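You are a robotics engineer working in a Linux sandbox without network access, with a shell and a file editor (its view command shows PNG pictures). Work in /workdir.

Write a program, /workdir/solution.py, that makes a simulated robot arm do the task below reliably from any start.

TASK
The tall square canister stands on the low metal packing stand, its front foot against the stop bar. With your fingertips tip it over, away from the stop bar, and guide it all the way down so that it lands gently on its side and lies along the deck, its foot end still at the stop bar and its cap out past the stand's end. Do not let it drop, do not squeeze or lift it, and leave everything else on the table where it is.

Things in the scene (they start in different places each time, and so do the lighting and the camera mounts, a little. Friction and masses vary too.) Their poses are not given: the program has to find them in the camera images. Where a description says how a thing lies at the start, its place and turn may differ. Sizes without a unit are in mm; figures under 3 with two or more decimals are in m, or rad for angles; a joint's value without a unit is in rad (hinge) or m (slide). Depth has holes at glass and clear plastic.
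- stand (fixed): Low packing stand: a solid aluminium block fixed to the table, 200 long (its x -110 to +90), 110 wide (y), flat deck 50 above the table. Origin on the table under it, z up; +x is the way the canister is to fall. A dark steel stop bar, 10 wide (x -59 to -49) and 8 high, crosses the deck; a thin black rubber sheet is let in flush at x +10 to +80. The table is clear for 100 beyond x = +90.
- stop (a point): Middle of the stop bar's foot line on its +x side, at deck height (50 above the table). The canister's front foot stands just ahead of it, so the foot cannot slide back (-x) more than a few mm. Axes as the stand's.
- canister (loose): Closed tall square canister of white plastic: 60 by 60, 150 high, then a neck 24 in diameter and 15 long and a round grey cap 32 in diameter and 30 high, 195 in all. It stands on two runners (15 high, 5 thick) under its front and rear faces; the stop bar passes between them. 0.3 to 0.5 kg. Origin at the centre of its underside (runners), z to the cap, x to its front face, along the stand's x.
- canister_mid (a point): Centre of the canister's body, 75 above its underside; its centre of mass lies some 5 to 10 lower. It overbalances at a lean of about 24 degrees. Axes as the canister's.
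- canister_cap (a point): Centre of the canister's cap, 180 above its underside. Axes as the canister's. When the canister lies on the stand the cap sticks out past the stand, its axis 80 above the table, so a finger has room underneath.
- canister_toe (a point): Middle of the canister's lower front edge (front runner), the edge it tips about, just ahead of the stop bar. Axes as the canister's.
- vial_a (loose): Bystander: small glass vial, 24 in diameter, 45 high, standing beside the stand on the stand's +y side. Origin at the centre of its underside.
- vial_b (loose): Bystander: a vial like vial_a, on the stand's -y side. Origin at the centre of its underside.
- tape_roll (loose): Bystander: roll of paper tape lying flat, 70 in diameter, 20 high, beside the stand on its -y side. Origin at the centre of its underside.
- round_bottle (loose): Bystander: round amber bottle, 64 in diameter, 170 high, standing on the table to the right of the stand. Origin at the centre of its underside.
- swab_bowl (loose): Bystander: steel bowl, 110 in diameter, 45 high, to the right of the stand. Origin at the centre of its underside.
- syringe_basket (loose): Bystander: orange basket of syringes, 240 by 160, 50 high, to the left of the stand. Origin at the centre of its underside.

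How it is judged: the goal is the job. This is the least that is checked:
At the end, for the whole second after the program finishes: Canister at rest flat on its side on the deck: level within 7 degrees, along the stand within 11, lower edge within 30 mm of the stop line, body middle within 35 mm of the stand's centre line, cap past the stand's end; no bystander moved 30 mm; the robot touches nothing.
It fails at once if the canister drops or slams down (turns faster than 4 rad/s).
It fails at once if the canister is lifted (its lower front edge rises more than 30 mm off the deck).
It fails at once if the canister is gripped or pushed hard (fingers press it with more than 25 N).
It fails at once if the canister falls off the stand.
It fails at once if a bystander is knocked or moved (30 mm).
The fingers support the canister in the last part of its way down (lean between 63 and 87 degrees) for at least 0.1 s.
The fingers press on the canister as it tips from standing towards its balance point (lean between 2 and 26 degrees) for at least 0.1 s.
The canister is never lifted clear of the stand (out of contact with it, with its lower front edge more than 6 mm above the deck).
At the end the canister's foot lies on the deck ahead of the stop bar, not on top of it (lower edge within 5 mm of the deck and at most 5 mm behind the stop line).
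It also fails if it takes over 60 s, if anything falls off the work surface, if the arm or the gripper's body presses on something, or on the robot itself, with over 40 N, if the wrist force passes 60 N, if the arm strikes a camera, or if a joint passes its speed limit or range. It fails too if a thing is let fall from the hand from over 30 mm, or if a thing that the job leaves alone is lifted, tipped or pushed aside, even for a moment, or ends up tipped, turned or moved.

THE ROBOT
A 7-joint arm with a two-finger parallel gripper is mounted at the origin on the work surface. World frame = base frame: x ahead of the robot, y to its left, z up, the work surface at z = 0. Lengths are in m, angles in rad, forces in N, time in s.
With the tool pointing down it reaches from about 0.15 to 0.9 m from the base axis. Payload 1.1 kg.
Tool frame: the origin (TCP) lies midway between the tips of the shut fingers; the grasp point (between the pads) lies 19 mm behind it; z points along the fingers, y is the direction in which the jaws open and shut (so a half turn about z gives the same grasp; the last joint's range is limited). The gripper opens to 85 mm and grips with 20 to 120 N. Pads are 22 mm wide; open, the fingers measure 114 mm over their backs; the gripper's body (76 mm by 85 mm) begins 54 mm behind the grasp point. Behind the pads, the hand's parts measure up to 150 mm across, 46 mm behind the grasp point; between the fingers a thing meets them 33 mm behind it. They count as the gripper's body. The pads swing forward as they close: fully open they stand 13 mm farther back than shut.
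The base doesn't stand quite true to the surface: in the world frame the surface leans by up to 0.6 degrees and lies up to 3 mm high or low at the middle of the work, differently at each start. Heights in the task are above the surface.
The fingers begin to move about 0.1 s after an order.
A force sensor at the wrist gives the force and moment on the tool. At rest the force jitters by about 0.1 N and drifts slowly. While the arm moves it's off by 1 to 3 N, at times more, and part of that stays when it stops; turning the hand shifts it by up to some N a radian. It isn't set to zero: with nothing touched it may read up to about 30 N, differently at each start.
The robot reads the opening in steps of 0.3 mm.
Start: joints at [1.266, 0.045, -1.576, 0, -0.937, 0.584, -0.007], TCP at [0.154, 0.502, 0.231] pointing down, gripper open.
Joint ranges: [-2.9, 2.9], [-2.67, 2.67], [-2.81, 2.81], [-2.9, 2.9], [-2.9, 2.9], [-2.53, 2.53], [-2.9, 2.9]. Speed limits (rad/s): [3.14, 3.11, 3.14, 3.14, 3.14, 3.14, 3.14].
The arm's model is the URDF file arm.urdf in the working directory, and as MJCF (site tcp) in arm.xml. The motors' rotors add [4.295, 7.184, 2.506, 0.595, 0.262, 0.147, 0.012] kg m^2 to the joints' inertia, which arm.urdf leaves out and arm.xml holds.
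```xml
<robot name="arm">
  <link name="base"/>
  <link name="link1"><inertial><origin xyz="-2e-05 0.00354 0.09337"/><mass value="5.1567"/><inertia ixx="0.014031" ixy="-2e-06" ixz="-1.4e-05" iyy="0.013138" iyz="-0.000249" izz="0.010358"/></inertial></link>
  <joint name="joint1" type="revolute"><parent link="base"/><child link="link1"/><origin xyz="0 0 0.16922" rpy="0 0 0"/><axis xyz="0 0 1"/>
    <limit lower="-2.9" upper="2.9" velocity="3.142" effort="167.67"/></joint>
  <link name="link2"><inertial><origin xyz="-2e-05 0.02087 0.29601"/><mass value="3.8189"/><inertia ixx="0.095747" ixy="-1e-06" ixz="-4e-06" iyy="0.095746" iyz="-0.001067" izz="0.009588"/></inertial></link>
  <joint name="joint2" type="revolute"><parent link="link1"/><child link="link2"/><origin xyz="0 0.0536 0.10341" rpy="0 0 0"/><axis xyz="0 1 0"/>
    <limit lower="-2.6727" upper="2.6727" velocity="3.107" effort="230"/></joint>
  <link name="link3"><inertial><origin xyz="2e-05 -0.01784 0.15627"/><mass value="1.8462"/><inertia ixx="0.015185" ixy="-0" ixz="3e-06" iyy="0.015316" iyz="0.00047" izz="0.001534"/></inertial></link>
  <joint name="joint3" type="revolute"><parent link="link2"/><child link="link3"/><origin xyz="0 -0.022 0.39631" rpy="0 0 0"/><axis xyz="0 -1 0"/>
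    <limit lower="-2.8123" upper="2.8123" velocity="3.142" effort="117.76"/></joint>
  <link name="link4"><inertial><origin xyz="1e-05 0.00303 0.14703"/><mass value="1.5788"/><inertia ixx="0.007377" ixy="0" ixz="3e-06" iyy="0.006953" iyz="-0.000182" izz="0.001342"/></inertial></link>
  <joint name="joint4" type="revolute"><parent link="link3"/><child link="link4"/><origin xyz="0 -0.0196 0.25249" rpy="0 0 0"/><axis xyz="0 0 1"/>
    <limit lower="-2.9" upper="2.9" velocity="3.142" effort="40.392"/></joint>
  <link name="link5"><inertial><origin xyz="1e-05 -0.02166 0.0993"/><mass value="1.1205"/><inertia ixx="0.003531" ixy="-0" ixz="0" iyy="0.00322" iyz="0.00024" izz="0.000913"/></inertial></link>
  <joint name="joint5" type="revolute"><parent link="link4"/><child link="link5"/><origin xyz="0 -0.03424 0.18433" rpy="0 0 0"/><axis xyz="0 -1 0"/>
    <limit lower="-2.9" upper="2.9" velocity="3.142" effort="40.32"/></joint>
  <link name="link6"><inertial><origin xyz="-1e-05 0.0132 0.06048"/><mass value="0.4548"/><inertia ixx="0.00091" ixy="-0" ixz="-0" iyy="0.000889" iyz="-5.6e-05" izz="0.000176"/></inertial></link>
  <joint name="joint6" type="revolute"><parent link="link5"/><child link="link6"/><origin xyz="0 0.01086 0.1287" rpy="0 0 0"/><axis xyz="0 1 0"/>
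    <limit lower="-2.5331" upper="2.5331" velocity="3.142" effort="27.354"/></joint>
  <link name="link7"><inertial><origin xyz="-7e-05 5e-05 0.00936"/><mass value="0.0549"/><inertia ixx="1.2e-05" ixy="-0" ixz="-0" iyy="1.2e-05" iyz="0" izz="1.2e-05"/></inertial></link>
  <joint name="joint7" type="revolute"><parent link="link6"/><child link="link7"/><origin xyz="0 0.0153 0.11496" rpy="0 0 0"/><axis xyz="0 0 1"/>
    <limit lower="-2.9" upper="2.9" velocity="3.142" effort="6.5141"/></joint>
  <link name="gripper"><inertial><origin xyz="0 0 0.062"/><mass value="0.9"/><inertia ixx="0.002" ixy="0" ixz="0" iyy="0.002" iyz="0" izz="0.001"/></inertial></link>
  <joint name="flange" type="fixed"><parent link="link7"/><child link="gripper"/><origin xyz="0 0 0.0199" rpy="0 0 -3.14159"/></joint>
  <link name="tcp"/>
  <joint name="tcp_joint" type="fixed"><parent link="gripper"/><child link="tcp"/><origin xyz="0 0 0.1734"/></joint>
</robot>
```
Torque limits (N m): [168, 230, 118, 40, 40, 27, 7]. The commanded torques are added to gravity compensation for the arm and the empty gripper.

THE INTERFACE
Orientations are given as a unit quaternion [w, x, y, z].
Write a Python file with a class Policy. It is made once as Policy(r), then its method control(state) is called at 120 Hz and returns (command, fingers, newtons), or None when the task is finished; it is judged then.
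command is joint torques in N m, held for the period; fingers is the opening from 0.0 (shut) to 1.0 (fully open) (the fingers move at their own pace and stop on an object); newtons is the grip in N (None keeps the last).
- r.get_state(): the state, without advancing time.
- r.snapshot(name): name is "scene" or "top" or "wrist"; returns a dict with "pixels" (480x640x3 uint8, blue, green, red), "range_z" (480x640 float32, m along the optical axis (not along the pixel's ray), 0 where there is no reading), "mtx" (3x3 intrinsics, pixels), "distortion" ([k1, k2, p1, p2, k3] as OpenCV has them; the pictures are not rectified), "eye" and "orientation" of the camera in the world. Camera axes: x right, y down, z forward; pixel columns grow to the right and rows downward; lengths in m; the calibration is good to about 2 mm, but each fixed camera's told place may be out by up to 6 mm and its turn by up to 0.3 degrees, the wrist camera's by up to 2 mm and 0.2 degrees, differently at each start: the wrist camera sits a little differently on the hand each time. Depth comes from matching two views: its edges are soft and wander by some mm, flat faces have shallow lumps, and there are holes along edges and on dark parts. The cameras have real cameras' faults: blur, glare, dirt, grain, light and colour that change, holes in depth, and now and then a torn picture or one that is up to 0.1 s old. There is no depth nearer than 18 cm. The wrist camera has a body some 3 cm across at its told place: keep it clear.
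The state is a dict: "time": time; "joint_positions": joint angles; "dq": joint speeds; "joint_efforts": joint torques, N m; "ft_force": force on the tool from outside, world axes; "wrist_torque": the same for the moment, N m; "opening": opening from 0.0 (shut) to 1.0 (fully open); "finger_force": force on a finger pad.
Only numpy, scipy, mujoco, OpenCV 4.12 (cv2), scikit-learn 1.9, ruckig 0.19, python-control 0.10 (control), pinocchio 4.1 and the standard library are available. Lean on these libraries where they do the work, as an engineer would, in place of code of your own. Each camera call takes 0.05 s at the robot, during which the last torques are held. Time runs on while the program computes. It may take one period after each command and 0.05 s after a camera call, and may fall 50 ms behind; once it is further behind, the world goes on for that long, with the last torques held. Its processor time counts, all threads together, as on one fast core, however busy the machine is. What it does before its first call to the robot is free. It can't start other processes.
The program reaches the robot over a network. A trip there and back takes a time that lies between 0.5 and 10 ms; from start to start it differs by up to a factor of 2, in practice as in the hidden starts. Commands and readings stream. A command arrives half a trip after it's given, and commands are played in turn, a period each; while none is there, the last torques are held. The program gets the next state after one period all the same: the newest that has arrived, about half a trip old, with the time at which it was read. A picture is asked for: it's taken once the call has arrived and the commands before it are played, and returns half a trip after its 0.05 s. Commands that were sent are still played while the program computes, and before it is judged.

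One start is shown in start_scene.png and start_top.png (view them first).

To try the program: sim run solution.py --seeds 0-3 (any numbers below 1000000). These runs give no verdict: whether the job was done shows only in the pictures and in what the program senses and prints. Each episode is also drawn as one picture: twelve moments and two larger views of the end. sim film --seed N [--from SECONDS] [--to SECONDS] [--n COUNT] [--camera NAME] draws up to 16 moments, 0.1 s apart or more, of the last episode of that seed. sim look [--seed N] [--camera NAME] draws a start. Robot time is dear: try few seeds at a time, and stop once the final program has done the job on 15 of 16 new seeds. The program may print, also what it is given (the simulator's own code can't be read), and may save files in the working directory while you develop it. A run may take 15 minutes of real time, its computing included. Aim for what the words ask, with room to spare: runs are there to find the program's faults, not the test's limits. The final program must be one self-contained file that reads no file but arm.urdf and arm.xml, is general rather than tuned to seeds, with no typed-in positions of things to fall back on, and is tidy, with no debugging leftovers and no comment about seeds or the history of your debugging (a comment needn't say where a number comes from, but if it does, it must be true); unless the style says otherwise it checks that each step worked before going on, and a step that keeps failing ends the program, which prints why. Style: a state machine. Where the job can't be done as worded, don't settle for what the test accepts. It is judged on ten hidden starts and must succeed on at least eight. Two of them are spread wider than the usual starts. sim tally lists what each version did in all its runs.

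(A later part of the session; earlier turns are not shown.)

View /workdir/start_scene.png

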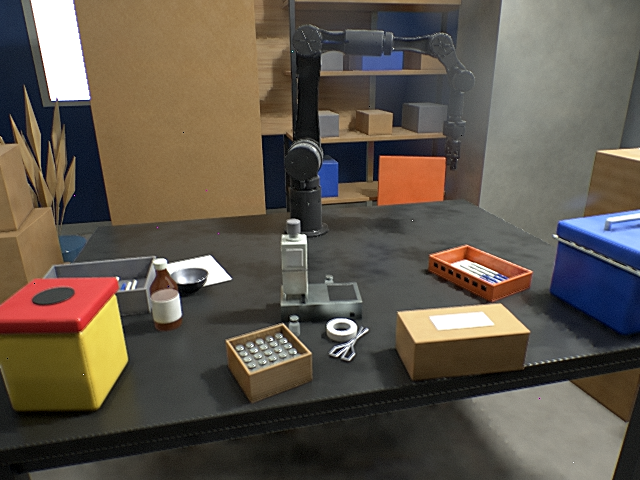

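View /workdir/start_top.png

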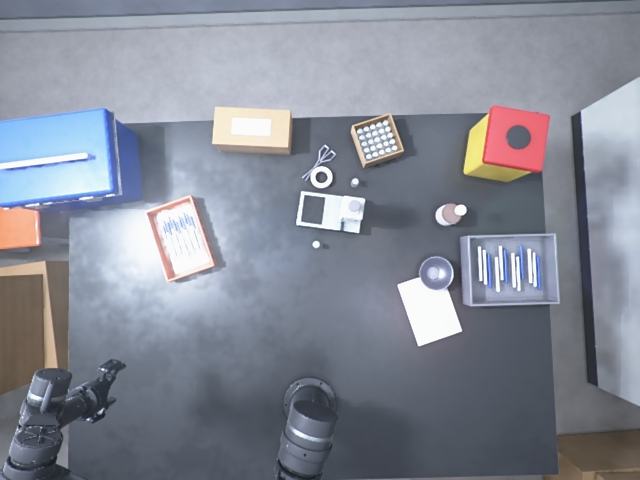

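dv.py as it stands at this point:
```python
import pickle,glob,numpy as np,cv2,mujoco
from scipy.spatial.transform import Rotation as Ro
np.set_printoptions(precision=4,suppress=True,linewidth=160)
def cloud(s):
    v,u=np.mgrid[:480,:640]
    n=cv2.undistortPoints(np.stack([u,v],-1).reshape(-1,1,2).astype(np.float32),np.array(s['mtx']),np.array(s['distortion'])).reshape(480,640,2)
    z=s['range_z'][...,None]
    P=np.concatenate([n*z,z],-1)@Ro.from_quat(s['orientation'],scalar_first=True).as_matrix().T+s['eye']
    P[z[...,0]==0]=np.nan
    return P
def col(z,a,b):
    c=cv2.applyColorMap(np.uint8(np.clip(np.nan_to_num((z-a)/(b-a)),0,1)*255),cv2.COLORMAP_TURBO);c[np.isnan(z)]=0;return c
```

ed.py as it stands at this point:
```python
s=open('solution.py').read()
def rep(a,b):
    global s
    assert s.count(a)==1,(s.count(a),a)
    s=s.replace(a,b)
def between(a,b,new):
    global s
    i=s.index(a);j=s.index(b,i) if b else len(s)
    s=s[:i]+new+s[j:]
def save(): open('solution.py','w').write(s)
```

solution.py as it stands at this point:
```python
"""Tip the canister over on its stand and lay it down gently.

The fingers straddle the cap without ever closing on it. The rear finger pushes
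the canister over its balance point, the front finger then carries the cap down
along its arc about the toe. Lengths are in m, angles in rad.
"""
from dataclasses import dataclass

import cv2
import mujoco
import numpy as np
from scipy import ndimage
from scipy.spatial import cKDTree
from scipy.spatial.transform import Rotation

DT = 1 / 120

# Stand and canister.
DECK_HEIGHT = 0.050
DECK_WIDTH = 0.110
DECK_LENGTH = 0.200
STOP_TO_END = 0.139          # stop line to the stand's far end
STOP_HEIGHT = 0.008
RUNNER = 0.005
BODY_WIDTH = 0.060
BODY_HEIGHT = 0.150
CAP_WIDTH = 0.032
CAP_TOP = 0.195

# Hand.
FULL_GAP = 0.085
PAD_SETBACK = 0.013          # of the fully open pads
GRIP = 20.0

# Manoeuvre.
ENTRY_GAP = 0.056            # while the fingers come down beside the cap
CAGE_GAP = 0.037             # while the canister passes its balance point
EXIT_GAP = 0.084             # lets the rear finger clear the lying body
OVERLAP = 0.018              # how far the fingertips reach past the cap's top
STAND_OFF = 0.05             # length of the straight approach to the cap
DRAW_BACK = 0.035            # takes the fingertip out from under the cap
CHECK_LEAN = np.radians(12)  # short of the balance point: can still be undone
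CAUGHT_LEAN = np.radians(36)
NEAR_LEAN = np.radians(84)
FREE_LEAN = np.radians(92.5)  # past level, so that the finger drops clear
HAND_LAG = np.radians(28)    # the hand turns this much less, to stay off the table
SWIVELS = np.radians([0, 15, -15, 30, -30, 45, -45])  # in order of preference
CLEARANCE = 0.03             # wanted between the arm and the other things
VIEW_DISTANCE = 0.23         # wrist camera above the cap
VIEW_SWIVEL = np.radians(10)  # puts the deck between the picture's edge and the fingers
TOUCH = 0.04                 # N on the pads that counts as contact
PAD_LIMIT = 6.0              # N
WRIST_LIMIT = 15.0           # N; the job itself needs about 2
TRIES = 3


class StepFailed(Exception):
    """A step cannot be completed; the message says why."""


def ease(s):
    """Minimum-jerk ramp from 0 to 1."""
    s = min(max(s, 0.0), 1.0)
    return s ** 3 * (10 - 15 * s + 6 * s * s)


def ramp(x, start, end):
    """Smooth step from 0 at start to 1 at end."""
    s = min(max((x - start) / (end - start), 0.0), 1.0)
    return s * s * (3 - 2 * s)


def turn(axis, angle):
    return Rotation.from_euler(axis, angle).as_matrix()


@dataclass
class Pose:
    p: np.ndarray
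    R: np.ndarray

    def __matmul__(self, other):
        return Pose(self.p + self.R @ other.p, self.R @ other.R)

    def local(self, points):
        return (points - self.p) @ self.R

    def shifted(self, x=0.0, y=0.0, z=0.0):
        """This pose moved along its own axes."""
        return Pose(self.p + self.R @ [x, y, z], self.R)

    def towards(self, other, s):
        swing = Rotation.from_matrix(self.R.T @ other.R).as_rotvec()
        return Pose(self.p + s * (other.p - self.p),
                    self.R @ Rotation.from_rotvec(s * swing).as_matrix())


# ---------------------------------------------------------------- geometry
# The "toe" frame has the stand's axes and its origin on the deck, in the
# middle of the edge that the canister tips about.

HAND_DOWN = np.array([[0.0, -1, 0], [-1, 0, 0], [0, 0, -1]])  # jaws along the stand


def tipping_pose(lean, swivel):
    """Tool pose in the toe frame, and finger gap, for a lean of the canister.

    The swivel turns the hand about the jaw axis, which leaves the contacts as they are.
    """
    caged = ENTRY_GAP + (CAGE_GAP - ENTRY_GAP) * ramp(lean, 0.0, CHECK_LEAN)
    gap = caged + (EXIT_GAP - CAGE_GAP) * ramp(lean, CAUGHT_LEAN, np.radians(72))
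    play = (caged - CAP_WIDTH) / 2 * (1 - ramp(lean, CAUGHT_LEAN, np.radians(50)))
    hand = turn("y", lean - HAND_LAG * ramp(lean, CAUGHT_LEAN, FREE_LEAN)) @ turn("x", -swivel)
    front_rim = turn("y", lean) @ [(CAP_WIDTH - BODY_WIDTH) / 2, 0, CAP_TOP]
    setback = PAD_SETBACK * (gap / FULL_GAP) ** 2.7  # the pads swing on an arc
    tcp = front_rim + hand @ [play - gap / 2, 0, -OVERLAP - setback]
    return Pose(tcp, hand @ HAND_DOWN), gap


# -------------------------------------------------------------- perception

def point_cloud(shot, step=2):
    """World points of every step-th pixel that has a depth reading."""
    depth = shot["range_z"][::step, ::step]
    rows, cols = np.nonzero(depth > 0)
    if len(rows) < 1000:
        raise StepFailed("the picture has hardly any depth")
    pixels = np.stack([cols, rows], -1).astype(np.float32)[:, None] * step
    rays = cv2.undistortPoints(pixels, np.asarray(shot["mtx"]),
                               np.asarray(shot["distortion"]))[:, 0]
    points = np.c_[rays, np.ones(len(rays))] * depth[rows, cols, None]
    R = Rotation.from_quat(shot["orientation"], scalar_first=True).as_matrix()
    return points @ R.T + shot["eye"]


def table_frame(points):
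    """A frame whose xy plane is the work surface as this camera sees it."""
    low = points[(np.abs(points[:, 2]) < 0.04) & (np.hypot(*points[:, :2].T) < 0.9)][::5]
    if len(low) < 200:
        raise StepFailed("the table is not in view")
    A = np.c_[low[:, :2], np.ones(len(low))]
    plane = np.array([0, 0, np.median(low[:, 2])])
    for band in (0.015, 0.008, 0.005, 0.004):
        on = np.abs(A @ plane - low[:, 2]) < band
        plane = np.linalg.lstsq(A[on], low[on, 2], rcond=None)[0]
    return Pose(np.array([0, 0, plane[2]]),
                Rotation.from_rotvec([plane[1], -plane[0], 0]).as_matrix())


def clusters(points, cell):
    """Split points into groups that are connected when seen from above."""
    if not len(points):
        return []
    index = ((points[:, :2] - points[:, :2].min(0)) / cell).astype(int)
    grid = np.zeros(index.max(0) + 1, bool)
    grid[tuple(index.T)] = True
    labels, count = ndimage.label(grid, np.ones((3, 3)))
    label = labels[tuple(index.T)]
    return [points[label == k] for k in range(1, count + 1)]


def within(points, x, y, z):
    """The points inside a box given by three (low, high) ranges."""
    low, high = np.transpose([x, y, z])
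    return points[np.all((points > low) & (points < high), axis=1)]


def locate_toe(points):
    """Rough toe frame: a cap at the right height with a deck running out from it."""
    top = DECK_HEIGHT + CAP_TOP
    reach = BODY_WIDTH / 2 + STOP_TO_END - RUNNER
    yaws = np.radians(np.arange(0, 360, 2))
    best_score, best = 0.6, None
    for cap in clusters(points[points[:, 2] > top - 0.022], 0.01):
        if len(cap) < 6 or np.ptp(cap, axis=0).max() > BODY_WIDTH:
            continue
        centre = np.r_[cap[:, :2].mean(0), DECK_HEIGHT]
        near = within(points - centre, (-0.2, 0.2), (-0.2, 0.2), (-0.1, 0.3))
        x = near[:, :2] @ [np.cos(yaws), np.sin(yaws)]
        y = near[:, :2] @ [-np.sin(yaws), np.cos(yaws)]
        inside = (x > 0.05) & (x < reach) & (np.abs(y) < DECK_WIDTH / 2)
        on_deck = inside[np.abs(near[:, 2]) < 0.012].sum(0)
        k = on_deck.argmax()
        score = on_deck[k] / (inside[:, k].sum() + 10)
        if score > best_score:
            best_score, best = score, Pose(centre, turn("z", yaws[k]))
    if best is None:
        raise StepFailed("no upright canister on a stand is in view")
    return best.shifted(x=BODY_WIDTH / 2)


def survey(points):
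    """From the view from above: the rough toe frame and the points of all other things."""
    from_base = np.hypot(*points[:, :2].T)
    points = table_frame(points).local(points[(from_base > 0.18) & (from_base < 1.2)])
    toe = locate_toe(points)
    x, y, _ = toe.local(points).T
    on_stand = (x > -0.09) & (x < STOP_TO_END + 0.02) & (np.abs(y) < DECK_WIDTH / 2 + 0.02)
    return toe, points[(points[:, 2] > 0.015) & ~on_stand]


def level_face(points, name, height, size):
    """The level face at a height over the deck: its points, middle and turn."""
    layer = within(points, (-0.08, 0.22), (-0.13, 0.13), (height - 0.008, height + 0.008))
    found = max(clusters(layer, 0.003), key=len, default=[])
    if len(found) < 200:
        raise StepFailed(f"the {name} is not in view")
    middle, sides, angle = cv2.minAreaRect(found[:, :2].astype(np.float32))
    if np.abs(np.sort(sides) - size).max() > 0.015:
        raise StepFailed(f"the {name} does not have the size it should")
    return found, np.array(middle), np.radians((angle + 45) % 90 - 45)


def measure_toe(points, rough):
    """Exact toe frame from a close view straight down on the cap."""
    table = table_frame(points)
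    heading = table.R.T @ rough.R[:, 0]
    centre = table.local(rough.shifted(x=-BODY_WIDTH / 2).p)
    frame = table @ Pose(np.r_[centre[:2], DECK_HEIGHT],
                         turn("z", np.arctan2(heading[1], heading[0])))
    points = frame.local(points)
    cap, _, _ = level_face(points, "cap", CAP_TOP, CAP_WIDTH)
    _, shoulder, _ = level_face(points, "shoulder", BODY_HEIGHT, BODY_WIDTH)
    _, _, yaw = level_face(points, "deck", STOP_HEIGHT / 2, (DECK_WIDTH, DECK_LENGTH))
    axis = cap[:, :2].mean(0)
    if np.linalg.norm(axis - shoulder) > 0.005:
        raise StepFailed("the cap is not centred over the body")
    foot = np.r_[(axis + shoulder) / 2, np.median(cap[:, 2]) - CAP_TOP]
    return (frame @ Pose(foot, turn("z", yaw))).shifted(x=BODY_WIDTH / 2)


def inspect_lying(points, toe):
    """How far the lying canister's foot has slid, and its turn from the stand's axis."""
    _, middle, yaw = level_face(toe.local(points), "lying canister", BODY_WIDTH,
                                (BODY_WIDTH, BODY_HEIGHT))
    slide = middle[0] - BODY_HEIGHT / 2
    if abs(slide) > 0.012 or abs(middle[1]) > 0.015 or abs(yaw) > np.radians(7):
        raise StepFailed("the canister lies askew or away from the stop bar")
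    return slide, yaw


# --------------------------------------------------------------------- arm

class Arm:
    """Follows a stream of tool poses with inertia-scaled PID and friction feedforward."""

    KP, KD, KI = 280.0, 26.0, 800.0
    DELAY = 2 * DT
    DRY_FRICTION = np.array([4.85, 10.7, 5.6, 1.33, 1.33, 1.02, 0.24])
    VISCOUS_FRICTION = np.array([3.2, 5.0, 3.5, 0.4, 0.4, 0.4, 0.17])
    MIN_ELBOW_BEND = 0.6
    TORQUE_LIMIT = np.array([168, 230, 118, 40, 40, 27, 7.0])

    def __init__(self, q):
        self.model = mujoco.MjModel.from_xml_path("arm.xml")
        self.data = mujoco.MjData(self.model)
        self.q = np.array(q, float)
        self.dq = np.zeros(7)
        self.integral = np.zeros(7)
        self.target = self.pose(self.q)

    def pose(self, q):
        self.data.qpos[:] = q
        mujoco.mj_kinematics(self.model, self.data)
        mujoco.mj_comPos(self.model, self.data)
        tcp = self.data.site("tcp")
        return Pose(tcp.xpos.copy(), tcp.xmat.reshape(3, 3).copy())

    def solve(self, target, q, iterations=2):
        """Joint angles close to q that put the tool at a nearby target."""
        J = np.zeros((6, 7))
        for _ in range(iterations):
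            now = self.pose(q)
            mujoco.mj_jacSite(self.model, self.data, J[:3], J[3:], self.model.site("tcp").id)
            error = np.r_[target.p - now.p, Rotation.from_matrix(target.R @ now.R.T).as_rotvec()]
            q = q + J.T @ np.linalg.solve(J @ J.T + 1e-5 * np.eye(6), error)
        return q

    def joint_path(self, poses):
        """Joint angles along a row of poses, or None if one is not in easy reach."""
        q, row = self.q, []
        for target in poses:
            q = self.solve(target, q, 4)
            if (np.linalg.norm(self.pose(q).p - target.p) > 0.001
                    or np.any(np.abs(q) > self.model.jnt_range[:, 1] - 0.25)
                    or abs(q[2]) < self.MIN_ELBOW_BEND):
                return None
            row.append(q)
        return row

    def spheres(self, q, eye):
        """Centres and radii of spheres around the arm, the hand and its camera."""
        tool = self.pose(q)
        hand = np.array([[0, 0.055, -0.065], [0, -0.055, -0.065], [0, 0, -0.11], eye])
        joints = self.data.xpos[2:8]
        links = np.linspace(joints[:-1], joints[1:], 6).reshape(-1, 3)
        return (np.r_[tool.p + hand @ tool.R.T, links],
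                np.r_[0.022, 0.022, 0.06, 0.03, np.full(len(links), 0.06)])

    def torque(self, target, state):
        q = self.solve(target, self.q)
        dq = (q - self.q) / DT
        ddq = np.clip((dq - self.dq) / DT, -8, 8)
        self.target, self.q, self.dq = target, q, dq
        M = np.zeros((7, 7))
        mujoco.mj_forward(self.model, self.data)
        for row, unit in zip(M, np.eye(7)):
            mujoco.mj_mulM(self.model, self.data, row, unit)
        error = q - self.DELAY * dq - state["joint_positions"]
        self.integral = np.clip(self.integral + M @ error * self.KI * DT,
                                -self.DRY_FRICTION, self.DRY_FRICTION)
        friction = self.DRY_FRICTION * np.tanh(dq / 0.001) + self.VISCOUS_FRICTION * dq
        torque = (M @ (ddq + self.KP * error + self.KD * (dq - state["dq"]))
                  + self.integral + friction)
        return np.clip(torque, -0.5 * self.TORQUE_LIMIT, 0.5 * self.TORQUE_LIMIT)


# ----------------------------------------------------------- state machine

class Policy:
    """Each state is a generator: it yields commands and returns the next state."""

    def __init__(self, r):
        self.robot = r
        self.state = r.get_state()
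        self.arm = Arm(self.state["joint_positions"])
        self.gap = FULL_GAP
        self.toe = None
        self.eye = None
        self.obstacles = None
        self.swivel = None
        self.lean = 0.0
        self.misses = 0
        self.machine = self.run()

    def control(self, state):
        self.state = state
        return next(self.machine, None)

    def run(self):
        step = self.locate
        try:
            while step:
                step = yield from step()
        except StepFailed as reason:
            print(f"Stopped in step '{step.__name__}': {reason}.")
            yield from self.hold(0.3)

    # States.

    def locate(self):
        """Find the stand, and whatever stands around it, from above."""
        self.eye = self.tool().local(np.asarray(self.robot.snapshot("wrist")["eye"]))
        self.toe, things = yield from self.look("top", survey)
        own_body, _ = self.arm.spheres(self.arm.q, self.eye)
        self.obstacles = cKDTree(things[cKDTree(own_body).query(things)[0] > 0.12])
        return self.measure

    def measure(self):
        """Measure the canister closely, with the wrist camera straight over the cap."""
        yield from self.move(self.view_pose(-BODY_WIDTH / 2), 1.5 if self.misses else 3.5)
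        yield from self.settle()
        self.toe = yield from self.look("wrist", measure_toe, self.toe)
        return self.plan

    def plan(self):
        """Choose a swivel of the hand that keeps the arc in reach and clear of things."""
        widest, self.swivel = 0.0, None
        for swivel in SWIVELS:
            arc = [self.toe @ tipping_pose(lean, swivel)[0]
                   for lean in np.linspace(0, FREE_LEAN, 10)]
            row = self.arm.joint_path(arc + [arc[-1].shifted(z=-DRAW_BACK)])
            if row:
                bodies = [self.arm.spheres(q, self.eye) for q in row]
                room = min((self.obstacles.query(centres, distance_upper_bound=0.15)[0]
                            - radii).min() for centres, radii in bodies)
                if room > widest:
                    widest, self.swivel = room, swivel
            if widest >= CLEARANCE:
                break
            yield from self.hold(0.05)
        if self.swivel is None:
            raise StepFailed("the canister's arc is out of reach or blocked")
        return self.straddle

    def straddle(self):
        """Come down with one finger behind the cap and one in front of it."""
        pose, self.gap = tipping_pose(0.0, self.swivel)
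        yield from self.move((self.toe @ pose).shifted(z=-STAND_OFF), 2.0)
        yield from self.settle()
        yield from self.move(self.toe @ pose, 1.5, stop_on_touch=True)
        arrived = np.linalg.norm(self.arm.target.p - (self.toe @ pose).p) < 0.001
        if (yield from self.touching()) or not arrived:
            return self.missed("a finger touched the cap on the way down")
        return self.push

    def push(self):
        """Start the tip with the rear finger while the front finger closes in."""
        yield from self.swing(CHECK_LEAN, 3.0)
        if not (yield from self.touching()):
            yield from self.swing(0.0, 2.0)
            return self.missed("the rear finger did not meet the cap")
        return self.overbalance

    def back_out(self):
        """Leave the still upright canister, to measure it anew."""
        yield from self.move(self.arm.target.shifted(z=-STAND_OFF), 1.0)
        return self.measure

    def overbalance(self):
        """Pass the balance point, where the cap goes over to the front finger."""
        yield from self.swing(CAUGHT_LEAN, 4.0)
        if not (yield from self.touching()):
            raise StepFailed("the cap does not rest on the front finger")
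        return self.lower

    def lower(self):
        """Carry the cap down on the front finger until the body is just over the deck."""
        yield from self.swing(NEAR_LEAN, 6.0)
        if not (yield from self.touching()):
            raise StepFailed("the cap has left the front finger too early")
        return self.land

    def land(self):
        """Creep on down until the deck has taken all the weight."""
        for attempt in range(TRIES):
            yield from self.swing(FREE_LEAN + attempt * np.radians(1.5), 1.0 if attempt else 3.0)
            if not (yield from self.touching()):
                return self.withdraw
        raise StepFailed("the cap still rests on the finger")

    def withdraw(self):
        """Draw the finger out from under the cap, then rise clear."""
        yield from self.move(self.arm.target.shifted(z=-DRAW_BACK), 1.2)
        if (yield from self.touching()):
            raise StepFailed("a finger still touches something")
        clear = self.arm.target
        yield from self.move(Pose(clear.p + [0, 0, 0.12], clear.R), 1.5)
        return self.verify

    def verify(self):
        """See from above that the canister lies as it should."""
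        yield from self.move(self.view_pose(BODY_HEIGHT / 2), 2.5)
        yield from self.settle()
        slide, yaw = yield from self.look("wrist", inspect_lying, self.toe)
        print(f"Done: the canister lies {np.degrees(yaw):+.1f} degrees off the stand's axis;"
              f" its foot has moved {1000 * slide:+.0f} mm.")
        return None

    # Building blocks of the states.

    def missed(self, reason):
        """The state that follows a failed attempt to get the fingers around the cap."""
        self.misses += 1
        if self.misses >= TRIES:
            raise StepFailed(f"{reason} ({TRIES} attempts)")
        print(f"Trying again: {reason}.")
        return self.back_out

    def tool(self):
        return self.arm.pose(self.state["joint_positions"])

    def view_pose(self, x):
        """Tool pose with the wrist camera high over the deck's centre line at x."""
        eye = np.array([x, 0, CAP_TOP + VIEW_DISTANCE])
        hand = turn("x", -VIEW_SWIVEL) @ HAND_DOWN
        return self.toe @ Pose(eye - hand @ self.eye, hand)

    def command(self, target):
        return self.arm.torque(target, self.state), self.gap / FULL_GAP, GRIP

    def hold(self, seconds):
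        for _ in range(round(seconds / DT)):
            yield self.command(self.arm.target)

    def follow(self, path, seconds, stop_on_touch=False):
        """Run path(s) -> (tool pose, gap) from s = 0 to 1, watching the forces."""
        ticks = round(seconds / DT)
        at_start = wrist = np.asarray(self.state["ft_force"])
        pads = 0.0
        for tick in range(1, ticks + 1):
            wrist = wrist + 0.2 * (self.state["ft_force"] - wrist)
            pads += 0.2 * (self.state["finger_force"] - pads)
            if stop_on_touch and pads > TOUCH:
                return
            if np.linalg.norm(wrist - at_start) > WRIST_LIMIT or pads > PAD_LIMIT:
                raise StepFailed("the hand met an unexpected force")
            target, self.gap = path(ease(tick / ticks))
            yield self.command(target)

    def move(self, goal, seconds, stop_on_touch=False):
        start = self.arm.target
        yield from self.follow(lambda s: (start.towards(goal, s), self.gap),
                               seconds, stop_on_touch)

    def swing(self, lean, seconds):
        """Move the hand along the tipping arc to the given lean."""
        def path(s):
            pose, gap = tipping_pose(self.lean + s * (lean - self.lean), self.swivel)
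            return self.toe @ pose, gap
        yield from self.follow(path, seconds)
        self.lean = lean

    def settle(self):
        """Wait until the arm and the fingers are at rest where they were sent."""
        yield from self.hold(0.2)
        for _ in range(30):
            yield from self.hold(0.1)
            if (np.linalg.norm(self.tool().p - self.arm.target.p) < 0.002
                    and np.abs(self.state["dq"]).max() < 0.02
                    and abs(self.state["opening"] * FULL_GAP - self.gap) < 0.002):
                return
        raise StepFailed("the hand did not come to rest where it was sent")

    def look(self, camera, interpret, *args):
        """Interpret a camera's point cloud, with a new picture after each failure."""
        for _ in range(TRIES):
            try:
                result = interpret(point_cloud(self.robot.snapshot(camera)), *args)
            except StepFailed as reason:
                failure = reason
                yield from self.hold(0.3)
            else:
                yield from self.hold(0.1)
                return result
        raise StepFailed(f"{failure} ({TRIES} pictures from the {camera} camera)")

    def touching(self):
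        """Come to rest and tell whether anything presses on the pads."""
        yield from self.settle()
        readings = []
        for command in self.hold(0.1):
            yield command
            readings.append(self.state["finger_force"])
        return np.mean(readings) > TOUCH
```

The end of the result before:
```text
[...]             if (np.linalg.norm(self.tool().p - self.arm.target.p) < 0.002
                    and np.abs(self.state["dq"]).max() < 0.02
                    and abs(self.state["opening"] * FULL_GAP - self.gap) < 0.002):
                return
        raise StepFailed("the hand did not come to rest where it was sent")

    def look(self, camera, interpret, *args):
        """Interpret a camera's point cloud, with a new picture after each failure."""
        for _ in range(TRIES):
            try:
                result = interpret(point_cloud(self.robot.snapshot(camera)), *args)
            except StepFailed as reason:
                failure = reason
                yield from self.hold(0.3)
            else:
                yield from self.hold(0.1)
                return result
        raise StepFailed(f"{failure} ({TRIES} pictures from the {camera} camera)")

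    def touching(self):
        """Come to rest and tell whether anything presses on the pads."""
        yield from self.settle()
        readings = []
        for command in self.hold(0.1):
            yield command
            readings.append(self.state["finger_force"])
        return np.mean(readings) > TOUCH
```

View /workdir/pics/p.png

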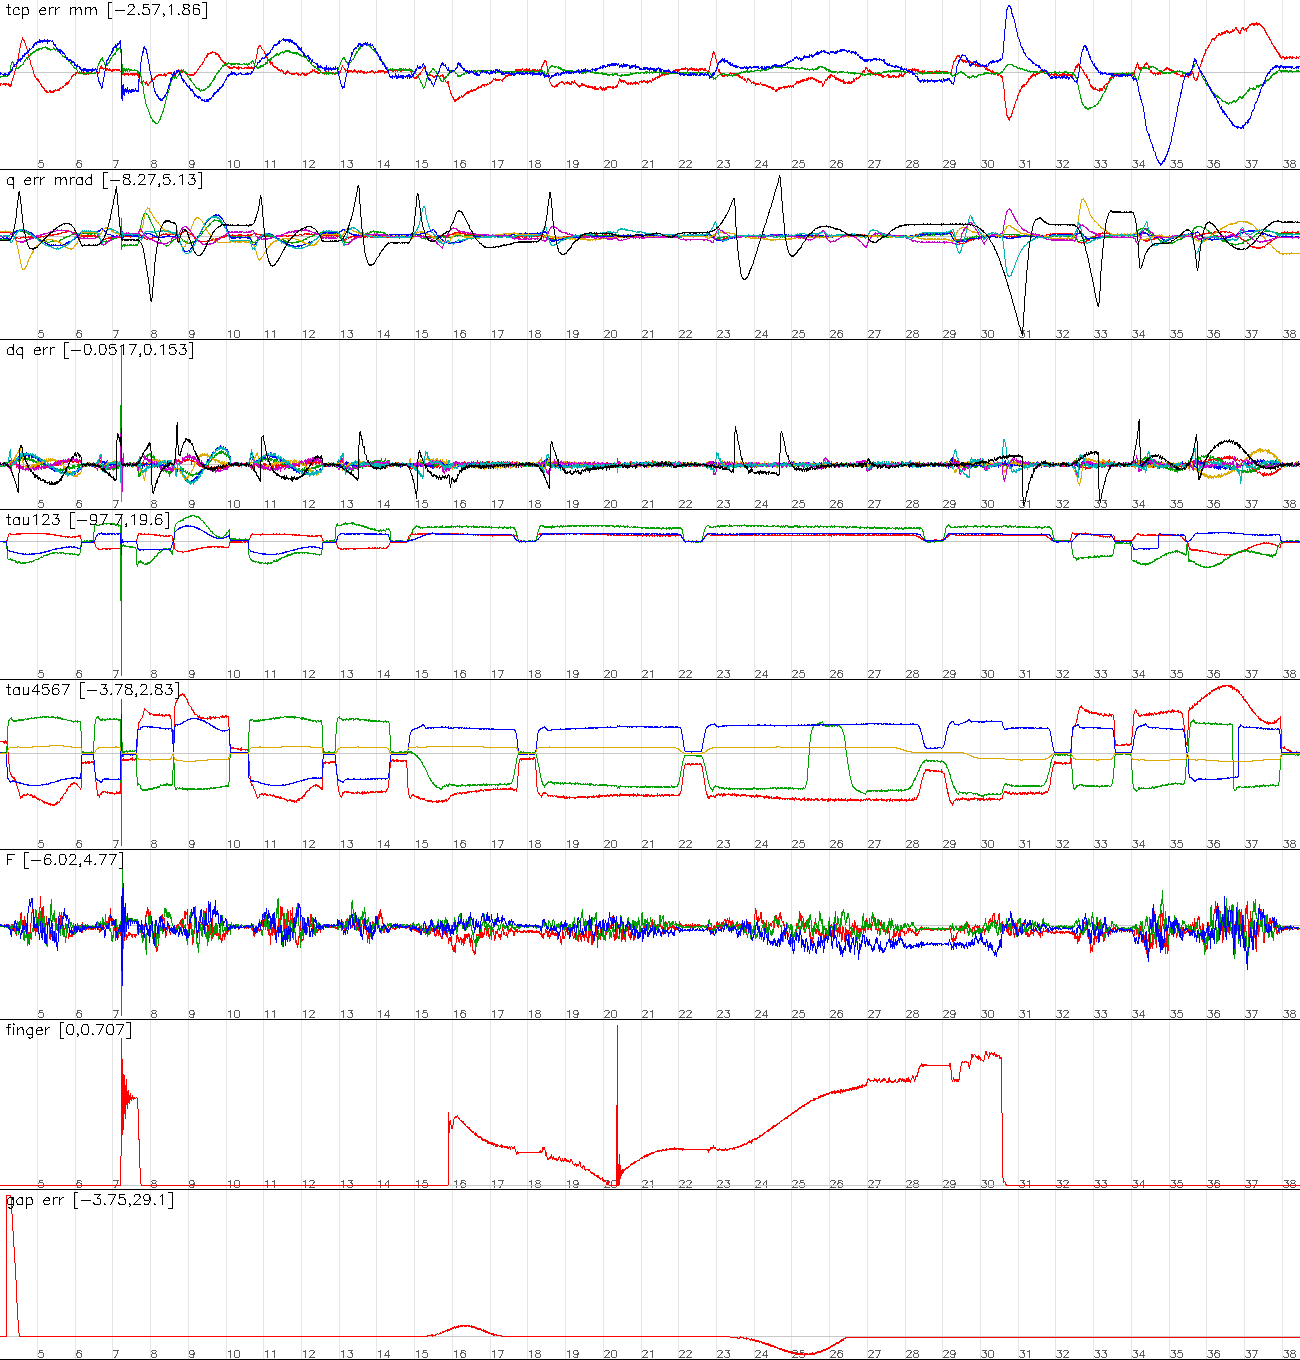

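```bash
cd /workdir; cat > t8.py <<'E'
from dv import *
import types,sys
src=open('solution.py').read().replace("    if np.abs(np.sort(sides)","    print('    ',name,len(found),((np.sort(sides)-size)*1e3).round(1))\n    if np.abs(np.sort(sides)").replace("        if score > best_score","        print('  cand',len(cap),np.ptp(cap,axis=0),round(score,2))\n        if score > best_score").replace("    if np.linalg.norm(axis - sh","    print('     off',(axis-shoulder)*1e3)\n    if np.linalg.norm(axis - sh")
S=types.ModuleType('S');sys.modules['S']=S;exec(src,S.__dict__)
for f in sorted(glob.glob('data/r_*')):
    d=pickle.load(open(f,'rb'));P=S.point_cloud(d['shots'][1][2]);print(f,S.table_frame(P).shifted(x=.5).p[2]);T,_=S.survey(P)
    F=S.measure_toe(S.point_cloud(d['shots'][2][2]),T);S.inspect_lying(S.point_cloud([s for s in d['shots'] if s[0]=='wrist'][-1][2]),F)
E
python t8.py
```

```text
data/r_445377.pkl -0.0020650086679653012
  cand 8 [0.0075 0.0114 0.0157] 0.0
  cand 27 [0.0311 0.0331 0.0234] 0.92
     cap 753 [-1.6 -1.4]
     shoulder 1594 [-0.3 -0.3]
     deck 3982 [-0.3 -1.1]
     off [-0.0511  0.0886]
     lying canister 3570 [-1.4  4.2]
data/r_445720.pkl 0.001391585724221153
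  cand 28 [0.0303 0.0338 0.024 ] 0.93
     cap 715 [-1.7 -1.6]
     shoulder 1480 [-1.4 -1.4]
     deck 4173 [-1.6 -0.7]
     off [0.0657 0.0582]
     lying canister 3540 [-0.1  4.1]
data/r_447441.pkl -0.004904023133281363
  cand 29 [0.0309 0.0337 0.0239] 0.89
     cap 837 [-1.9 -0.6]
     shoulder 1698 [-1.1 -1. ]
     deck 4760 [0.1 4. ]
     off [0.3996 0.0733]
     lying canister 3984 [-0.   4.1]
data/r_448029.pkl 0.0006202541267403862
  cand 29 [0.0277 0.0284 0.0222] 0.94
     cap 720 [-2.2 -1.4]
     shoulder 1552 [-0.9 -0.6]
     deck 3971 [ 0.2 -1.3]
     off [-0.0519  0.0844]
     lying canister 3544 [-0.6  2.1]
data/r_454329.pkl 0.0033922874536532334
  cand 29 [0.0297 0.0288 0.0184] 0.9
     cap 759 [-1.9 -1.6]
     shoulder 1580 [-0.7 -0.3]
     deck 4270 [-1.8 -1.2]
     off [ 0.1859 -0.3774]
     lying canister 3546 [-1.4  5.6]
```

```bash
cd /workdir; cat > e1.py <<'E'
from ed import *
rep("        self.misses = 0\n","        self.last_touch = 0.0  # the lean on the arc at which the pads last felt the cap\n        self.misses = 0\n")
rep('''            pose, gap = tipping_pose(self.lean + s * (lean - self.lean), self.swivel)
''','''            now = self.lean + s * (lean - self.lean)
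            if self.state["finger_force"] > TOUCH:
                self.last_touch = now
            pose, gap = tipping_pose(now, self.swivel)
''')
between('        print(f"Done',"        return None\n\n    # Build",'''        carried_to = np.degrees(self.last_touch)
        if carried_to < 88:
            raise StepFailed(f"the canister is down, but left the finger at {carried_to:.1f} deg")
        print(f"Done: carried down to {carried_to:.1f} deg; lies {np.degrees(yaw):+.1f} deg off"
              f" the stand's axis; foot moved {1000 * slide:+.0f} mm.")
''')
rep('"""See from above that the canister lies as it should."""','"""Check that the canister lies as it should and was carried all the way."""')
rep("class Pose:\n",'class Pose:\n    """A frame: origin p and rotation matrix R."""\n\n')
rep("self.eye = None\n","self.eye = None  # the wrist camera's place in the tool frame\n")
save()
E
python e1.py; sim run solution.py --seeds 100-103
```

```text
seed 100: ran (33.36 s)
  peaks (forces smoothed over 0.04 s; joint_speed as a share of its limit): {'wrist_N': 1.65, 'joint_speed': 0.45}
  printed:
    Done: carried down to 89.4 deg; lies +0.1 deg off the stand's axis; foot moved +1 mm.
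seed 101: ran (33.36 s)
  peaks (forces smoothed over 0.04 s; joint_speed as a share of its limit): {'wrist_N': 1.68, 'joint_speed': 0.37}
  printed:
    Done: carried down to 89.6 deg; lies +0.1 deg off the stand's axis; foot moved +1 mm.
seed 102: ran (33.36 s)
  peaks (forces smoothed over 0.04 s; joint_speed as a share of its limit): {'wrist_N': 1.47, 'joint_speed': 0.46}
  printed:
    Done: carried down to 88.9 deg; lies +0.1 deg off the stand's axis; foot moved +1 mm.
seed 103: ran (33.36 s)
  peaks (forces smoothed over 0.04 s; joint_speed as a share of its limit): {'wrist_N': 1.14, 'joint_speed': 0.43}
  printed:
    Done: carried down to 89.6 deg; lies -0.4 deg off the stand's axis; foot moved +2 mm.
seed 100 drawn, picture: /workdir/pics/film_19_100.png
seed 101 drawn, picture: /workdir/pics/film_19_101.png
seed 102 drawn, picture: /workdir/pics/film_19_102.png
seed 103 drawn, picture: /workdir/pics/film_19_103.png
4 run
```

```bash
cd /workdir; sim run solution.py --seeds 104-109 | tee a.log | grep -v drawn; [ $(grep -c Done a.log) = 6 ] && sim run solution.py --seeds 110-115 | grep -v drawn
python -c "
import cv2,glob,numpy as np
im=[cv2.resize(cv2.imread(glob.glob(f'pics/film_*_{s}.png')[0])[675:],(600,225),interpolation=3) for s in range(100,116) if glob.glob(f'pics/film_*_{s}.png')]
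im+=[im[0]*0]*(-len(im)%3)
cv2.imwrite('pics/m.png',np.vstack([np.hstack(im[i:i+3]) for i in range(0,len(im),3)]))"
```

View /workdir/pics/m.png

```text
seed 104: ran (33.41 s)
  peaks (forces smoothed over 0.04 s; joint_speed as a share of its limit): {'wrist_N': 1.7, 'joint_speed': 0.31}
  printed:
    Done: carried down to 89.4 deg; lies -0.8 deg off the stand's axis; foot moved +1 mm.
seed 105: ran (33.36 s)
  peaks (forces smoothed over 0.04 s; joint_speed as a share of its limit): {'wrist_N': 1.54, 'joint_speed': 0.28}
  printed:
    Done: carried down to 89.8 deg; lies +0.9 deg off the stand's axis; foot moved +2 mm.
seed 106: ran (33.34 s)
  peaks (forces smoothed over 0.04 s; joint_speed as a share of its limit): {'wrist_N': 1.22, 'joint_speed': 0.34}
  printed:
    Done: carried down to 89.8 deg; lies +0.1 deg off the stand's axis; foot moved +1 mm.
seed 107: ran (33.36 s)
  peaks (forces smoothed over 0.04 s; joint_speed as a share of its limit): {'wrist_N': 1.54, 'joint_speed': 0.51}
  printed:
    Done: carried down to 89.3 deg; lies +0.3 deg off the stand's axis; foot moved +2 mm.
seed 108: ran (33.36 s)
  peaks (forces smoothed over 0.04 s; joint_speed as a share of its limit): {'wrist_N': 1.52, 'joint_speed': 0.43}
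  printed:
    Done: carried down to 89.2 deg; lies -1.3 deg off the stand's axis; foot moved +1 mm.
seed 109: ran (33.35 s)
  peaks (forces smoothed over 0.04 s; joint_speed as a share of its limit): {'wrist_N': 1.67, 'joint_speed': 0.38}
  printed:
    Done: carried down to 89.9 deg; lies -0.1 deg off the stand's axis; foot moved +1 mm.
6 run
seed 110: ran (33.36 s)
  peaks (forces smoothed over 0.04 s; joint_speed as a share of its limit): {'wrist_N': 1.78, 'joint_speed': 0.36}
  printed:
    Done: carried down to 89.7 deg; lies +0.1 deg off the stand's axis; foot moved +2 mm.
seed 111: ran (33.36 s)
  peaks (forces smoothed over 0.04 s; joint_speed as a share of its limit): {'wrist_N': 1.43, 'joint_speed': 0.55}
  printed:
    Done: carried down to 89.7 deg; lies +0.9 deg off the stand's axis; foot moved +2 mm.
seed 112: ran (33.51 s)
  peaks (forces smoothed over 0.04 s; joint_speed as a share of its limit): {'wrist_N': 1.48, 'joint_speed': 0.3}
  printed:
    Done: carried down to 89.6 deg; lies +0.7 deg off the stand's axis; foot moved +1 mm.
seed 113: ran (33.36 s)
  peaks (forces smoothed over 0.04 s; joint_speed as a share of its limit): {'wrist_N': 1.81, 'joint_speed': 0.43}
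  printed:
    Done: carried down to 89.6 deg; lies -0.7 deg off the stand's axis; foot moved +1 mm.
seed 114: ran (33.35 s)
  peaks (forces smoothed over 0.04 s; joint_speed as a share of its limit): {'wrist_N': 1.66, 'joint_speed': 0.5}
  printed:
    Done: carried down to 89.1 deg; lies +0.1 deg off the stand's axis; foot moved +1 mm.
seed 115: ran (33.34 s)
  peaks (forces smoothed over 0.04 s; joint_speed as a share of its limit): {'wrist_N': 1.89, 'joint_speed': 0.38}
  printed:
    Done: carried down to 89.5 deg; lies +0.1 deg off the stand's axis; foot moved +1 mm.
6 run
```

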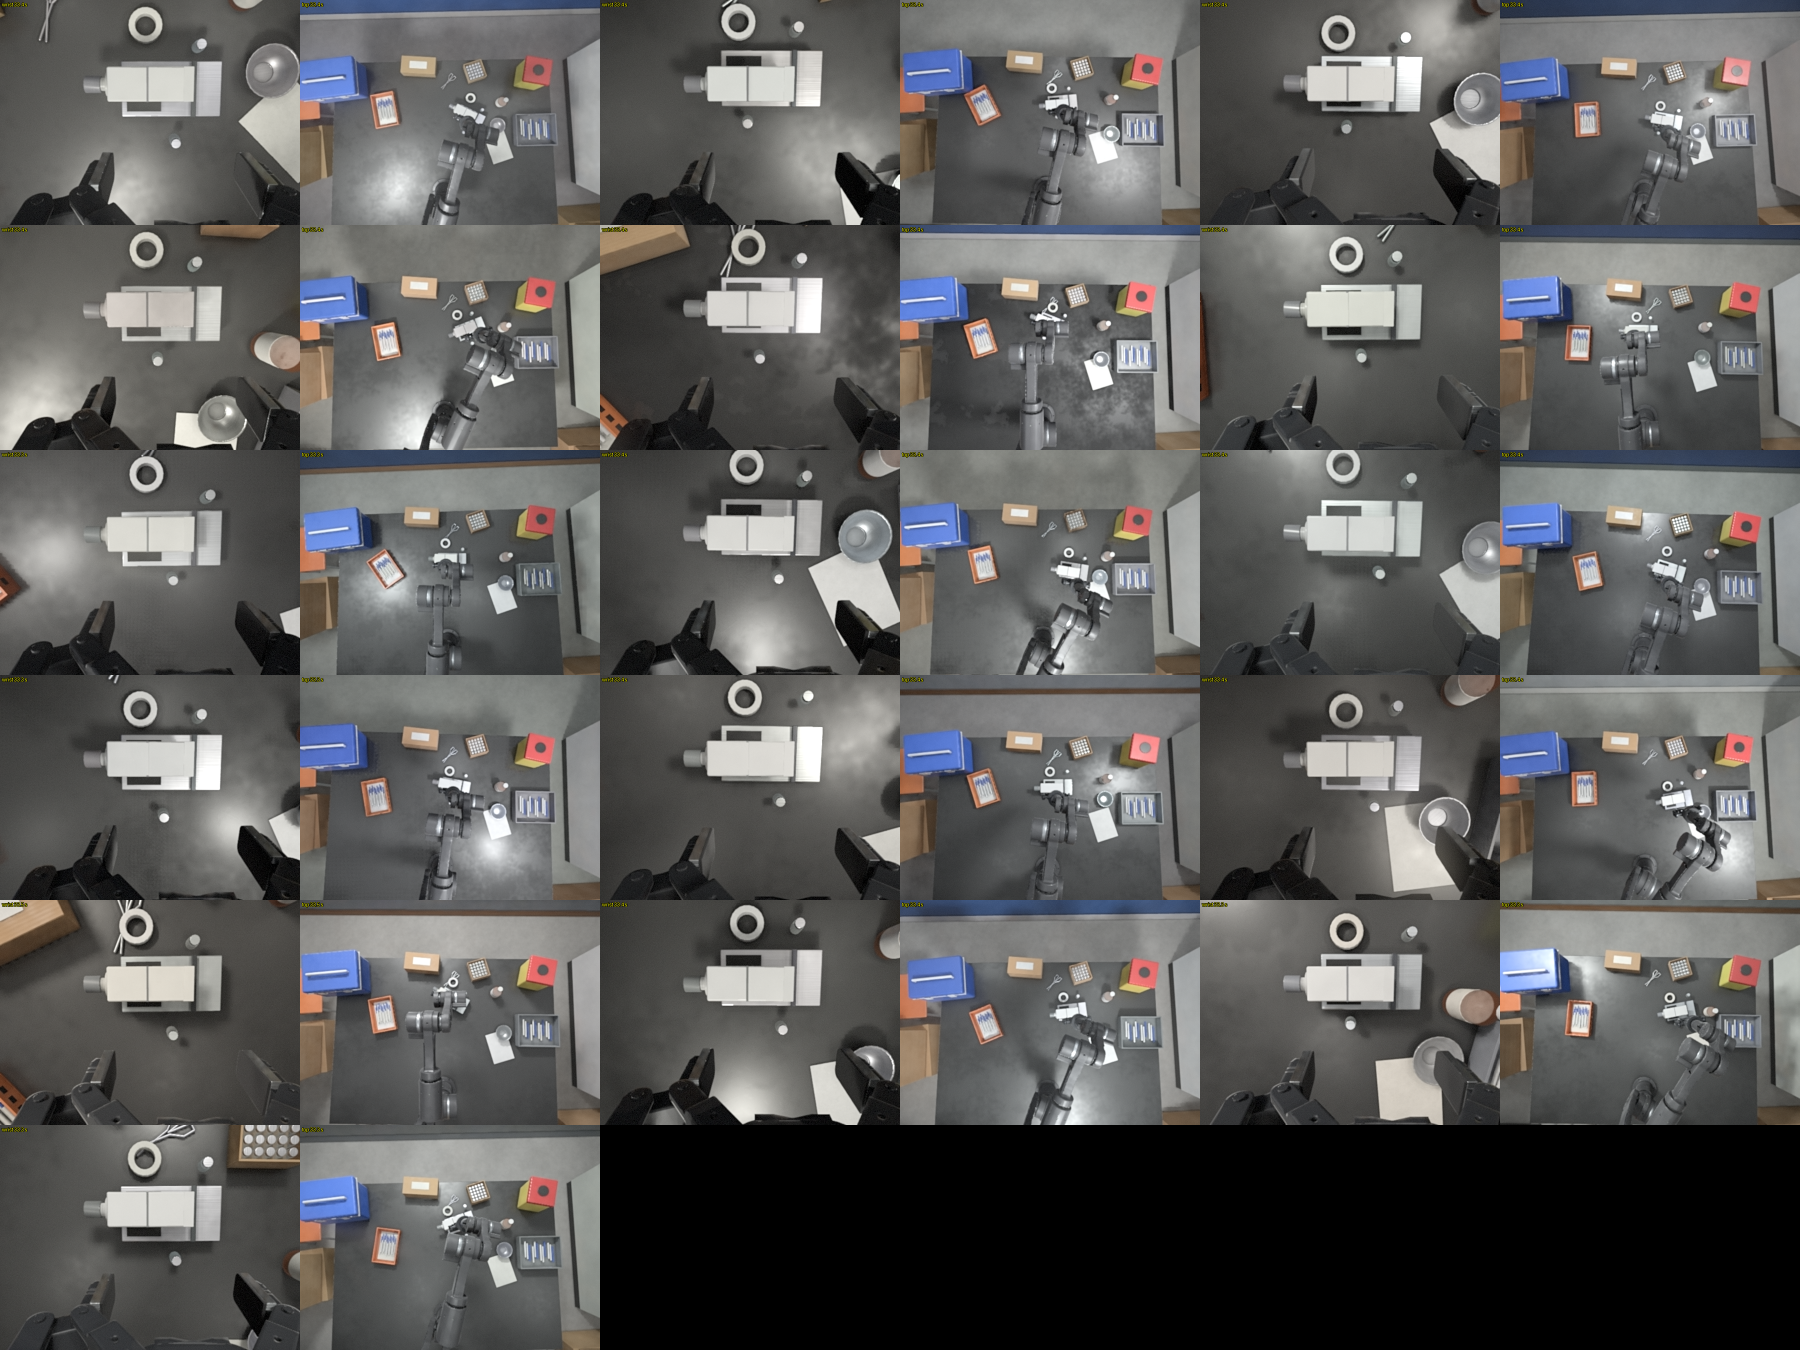

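```bash
cd /workdir; cat > t9.py <<'E'
from dv import *
import solution as S
class R:
    def __init__(s,d):s.d=d
    def get_state(s):return s.d['st']
    def snapshot(s,n):return s.d[n]
d=pickle.load(open('data/g_454329.pkl','rb'));p0=S.Policy(R(d));list(p0.locate())
for x in(.36,.40,.44,.48):
  for y in(-.36,-.28):
    out=[]
    for yaw in(55,90,130):
        p=S.Policy(R(d));p.eye=p0.eye;p.toe=S.Pose(np.array([x,y,.05]),S.turn('z',np.radians(yaw)));a=p.arm;v=p.view_pose(-.03);Q=[];p.obstacles=S.cKDTree([[9,9,9]])
        for s in np.linspace(0,1,420):a.q=a.solve(a.target.towards(v,S.ease(s)),a.q);Q.append(a.q)
        r=min(np.hypot(*a.pose(q).p[:2]) for q in Q);a.target=v
        try: list(p.plan());sw=round(np.degrees(p.swivel))
        except S.StepFailed: sw='X'
        out.append(f'v{np.abs(np.diff(Q,axis=0)).max()*120/3.14:.2f} q3 {np.min(Q,0)[2]:.2f} r{r:.2f} sw{sw}')
    print(x,y,out)
E
python t9.py
```

```text
0.36 -0.36 ['v0.75 q3 -2.04 r0.23 sw0', 'v0.80 q3 -2.04 r0.24 sw0', 'v0.75 q3 -2.02 r0.25 sw-45']
0.36 -0.28 ['v0.64 q3 -2.03 r0.24 sw0', 'v0.70 q3 -2.03 r0.24 sw0', 'v0.67 q3 -2.01 r0.26 sw-45']
0.4 -0.36 ['v0.67 q3 -2.02 r0.25 sw0', 'v0.73 q3 -2.02 r0.26 sw0', 'v0.70 q3 -2.00 r0.27 sw-45']
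0.4 -0.28 ['v0.58 q3 -2.01 r0.26 sw0', 'v0.64 q3 -2.01 r0.26 sw0', 'v0.62 q3 -1.98 r0.28 sw-30']
0.44 -0.36 ['v0.62 q3 -2.00 r0.27 sw0', 'v0.67 q3 -2.00 r0.27 sw0', 'v0.65 q3 -1.98 r0.29 sw-30']
0.44 -0.28 ['v0.53 q3 -1.99 r0.28 sw0', 'v0.59 q3 -1.99 r0.28 sw0', 'v0.59 q3 -1.96 r0.30 sw-30']
0.48 -0.36 ['v0.57 q3 -1.98 r0.29 sw0', 'v0.62 q3 -1.98 r0.29 sw0', 'v0.62 q3 -1.96 r0.31 sw-30']
0.48 -0.28 ['v0.49 q3 -1.96 r0.30 sw0', 'v0.55 q3 -1.97 r0.30 sw0', 'v0.55 q3 -1.94 r0.32 sw-15']
```

```bash
cd /workdir; sim tally; sha256sum solution.py; rm -rf t[0-9].py e1.py ed.py dev*.py dv.py pl.py grab.py a.log data __pycache__; grep -n "print\|seed\|open(" solution.py; ls
```

```text
version 1, grab.py: 4 runs, on seeds 0-3; peak wrist force 0 N, highest fall 0 mm, largest shift of a thing to be left alone 0 mm
version 2, dev.py: 3 runs, on seeds 0-2; peak wrist force 1 N, highest fall 0 mm, largest shift of a thing to be left alone 0 mm
version 3, dev.py: 3 runs, on seeds 0-2; peak wrist force 1 N, highest fall 0 mm, largest shift of a thing to be left alone 0 mm
version 4, dev.py: 1 runs, on seeds 1; peak wrist force 2 N, highest fall 0 mm, largest shift of a thing to be left alone 0 mm
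version 5, dev.py: 3 runs, on seeds 0,2-3; peak wrist force 2 N, highest fall 0 mm, largest shift of a thing to be left alone 0 mm
version 6, dev2.py: 1 runs, on seeds 4; peak wrist force 3 N, highest fall 0 mm, largest shift of a thing to be left alone 0 mm
version 7, solution.py as it stands: 16 runs, on seeds 100-115; peak wrist force 2 N, highest fall 0 mm, largest shift of a thing to be left alone 0 mm
edc45980493660842d987808aac86247dfb4d61101796983edf54178e454dcda  solution.py
349:            print(f"Stopped in step '{step.__name__}': {reason}.")
452:        print(f"Done: carried down to {carried_to:.1f} deg; lies {np.degrees(yaw):+.1f} deg off"
463:        print(f"Trying again: {reason}.")
arm.urdf
arm.xml
pics
solution.py
start_scene.png
start_top.png
```

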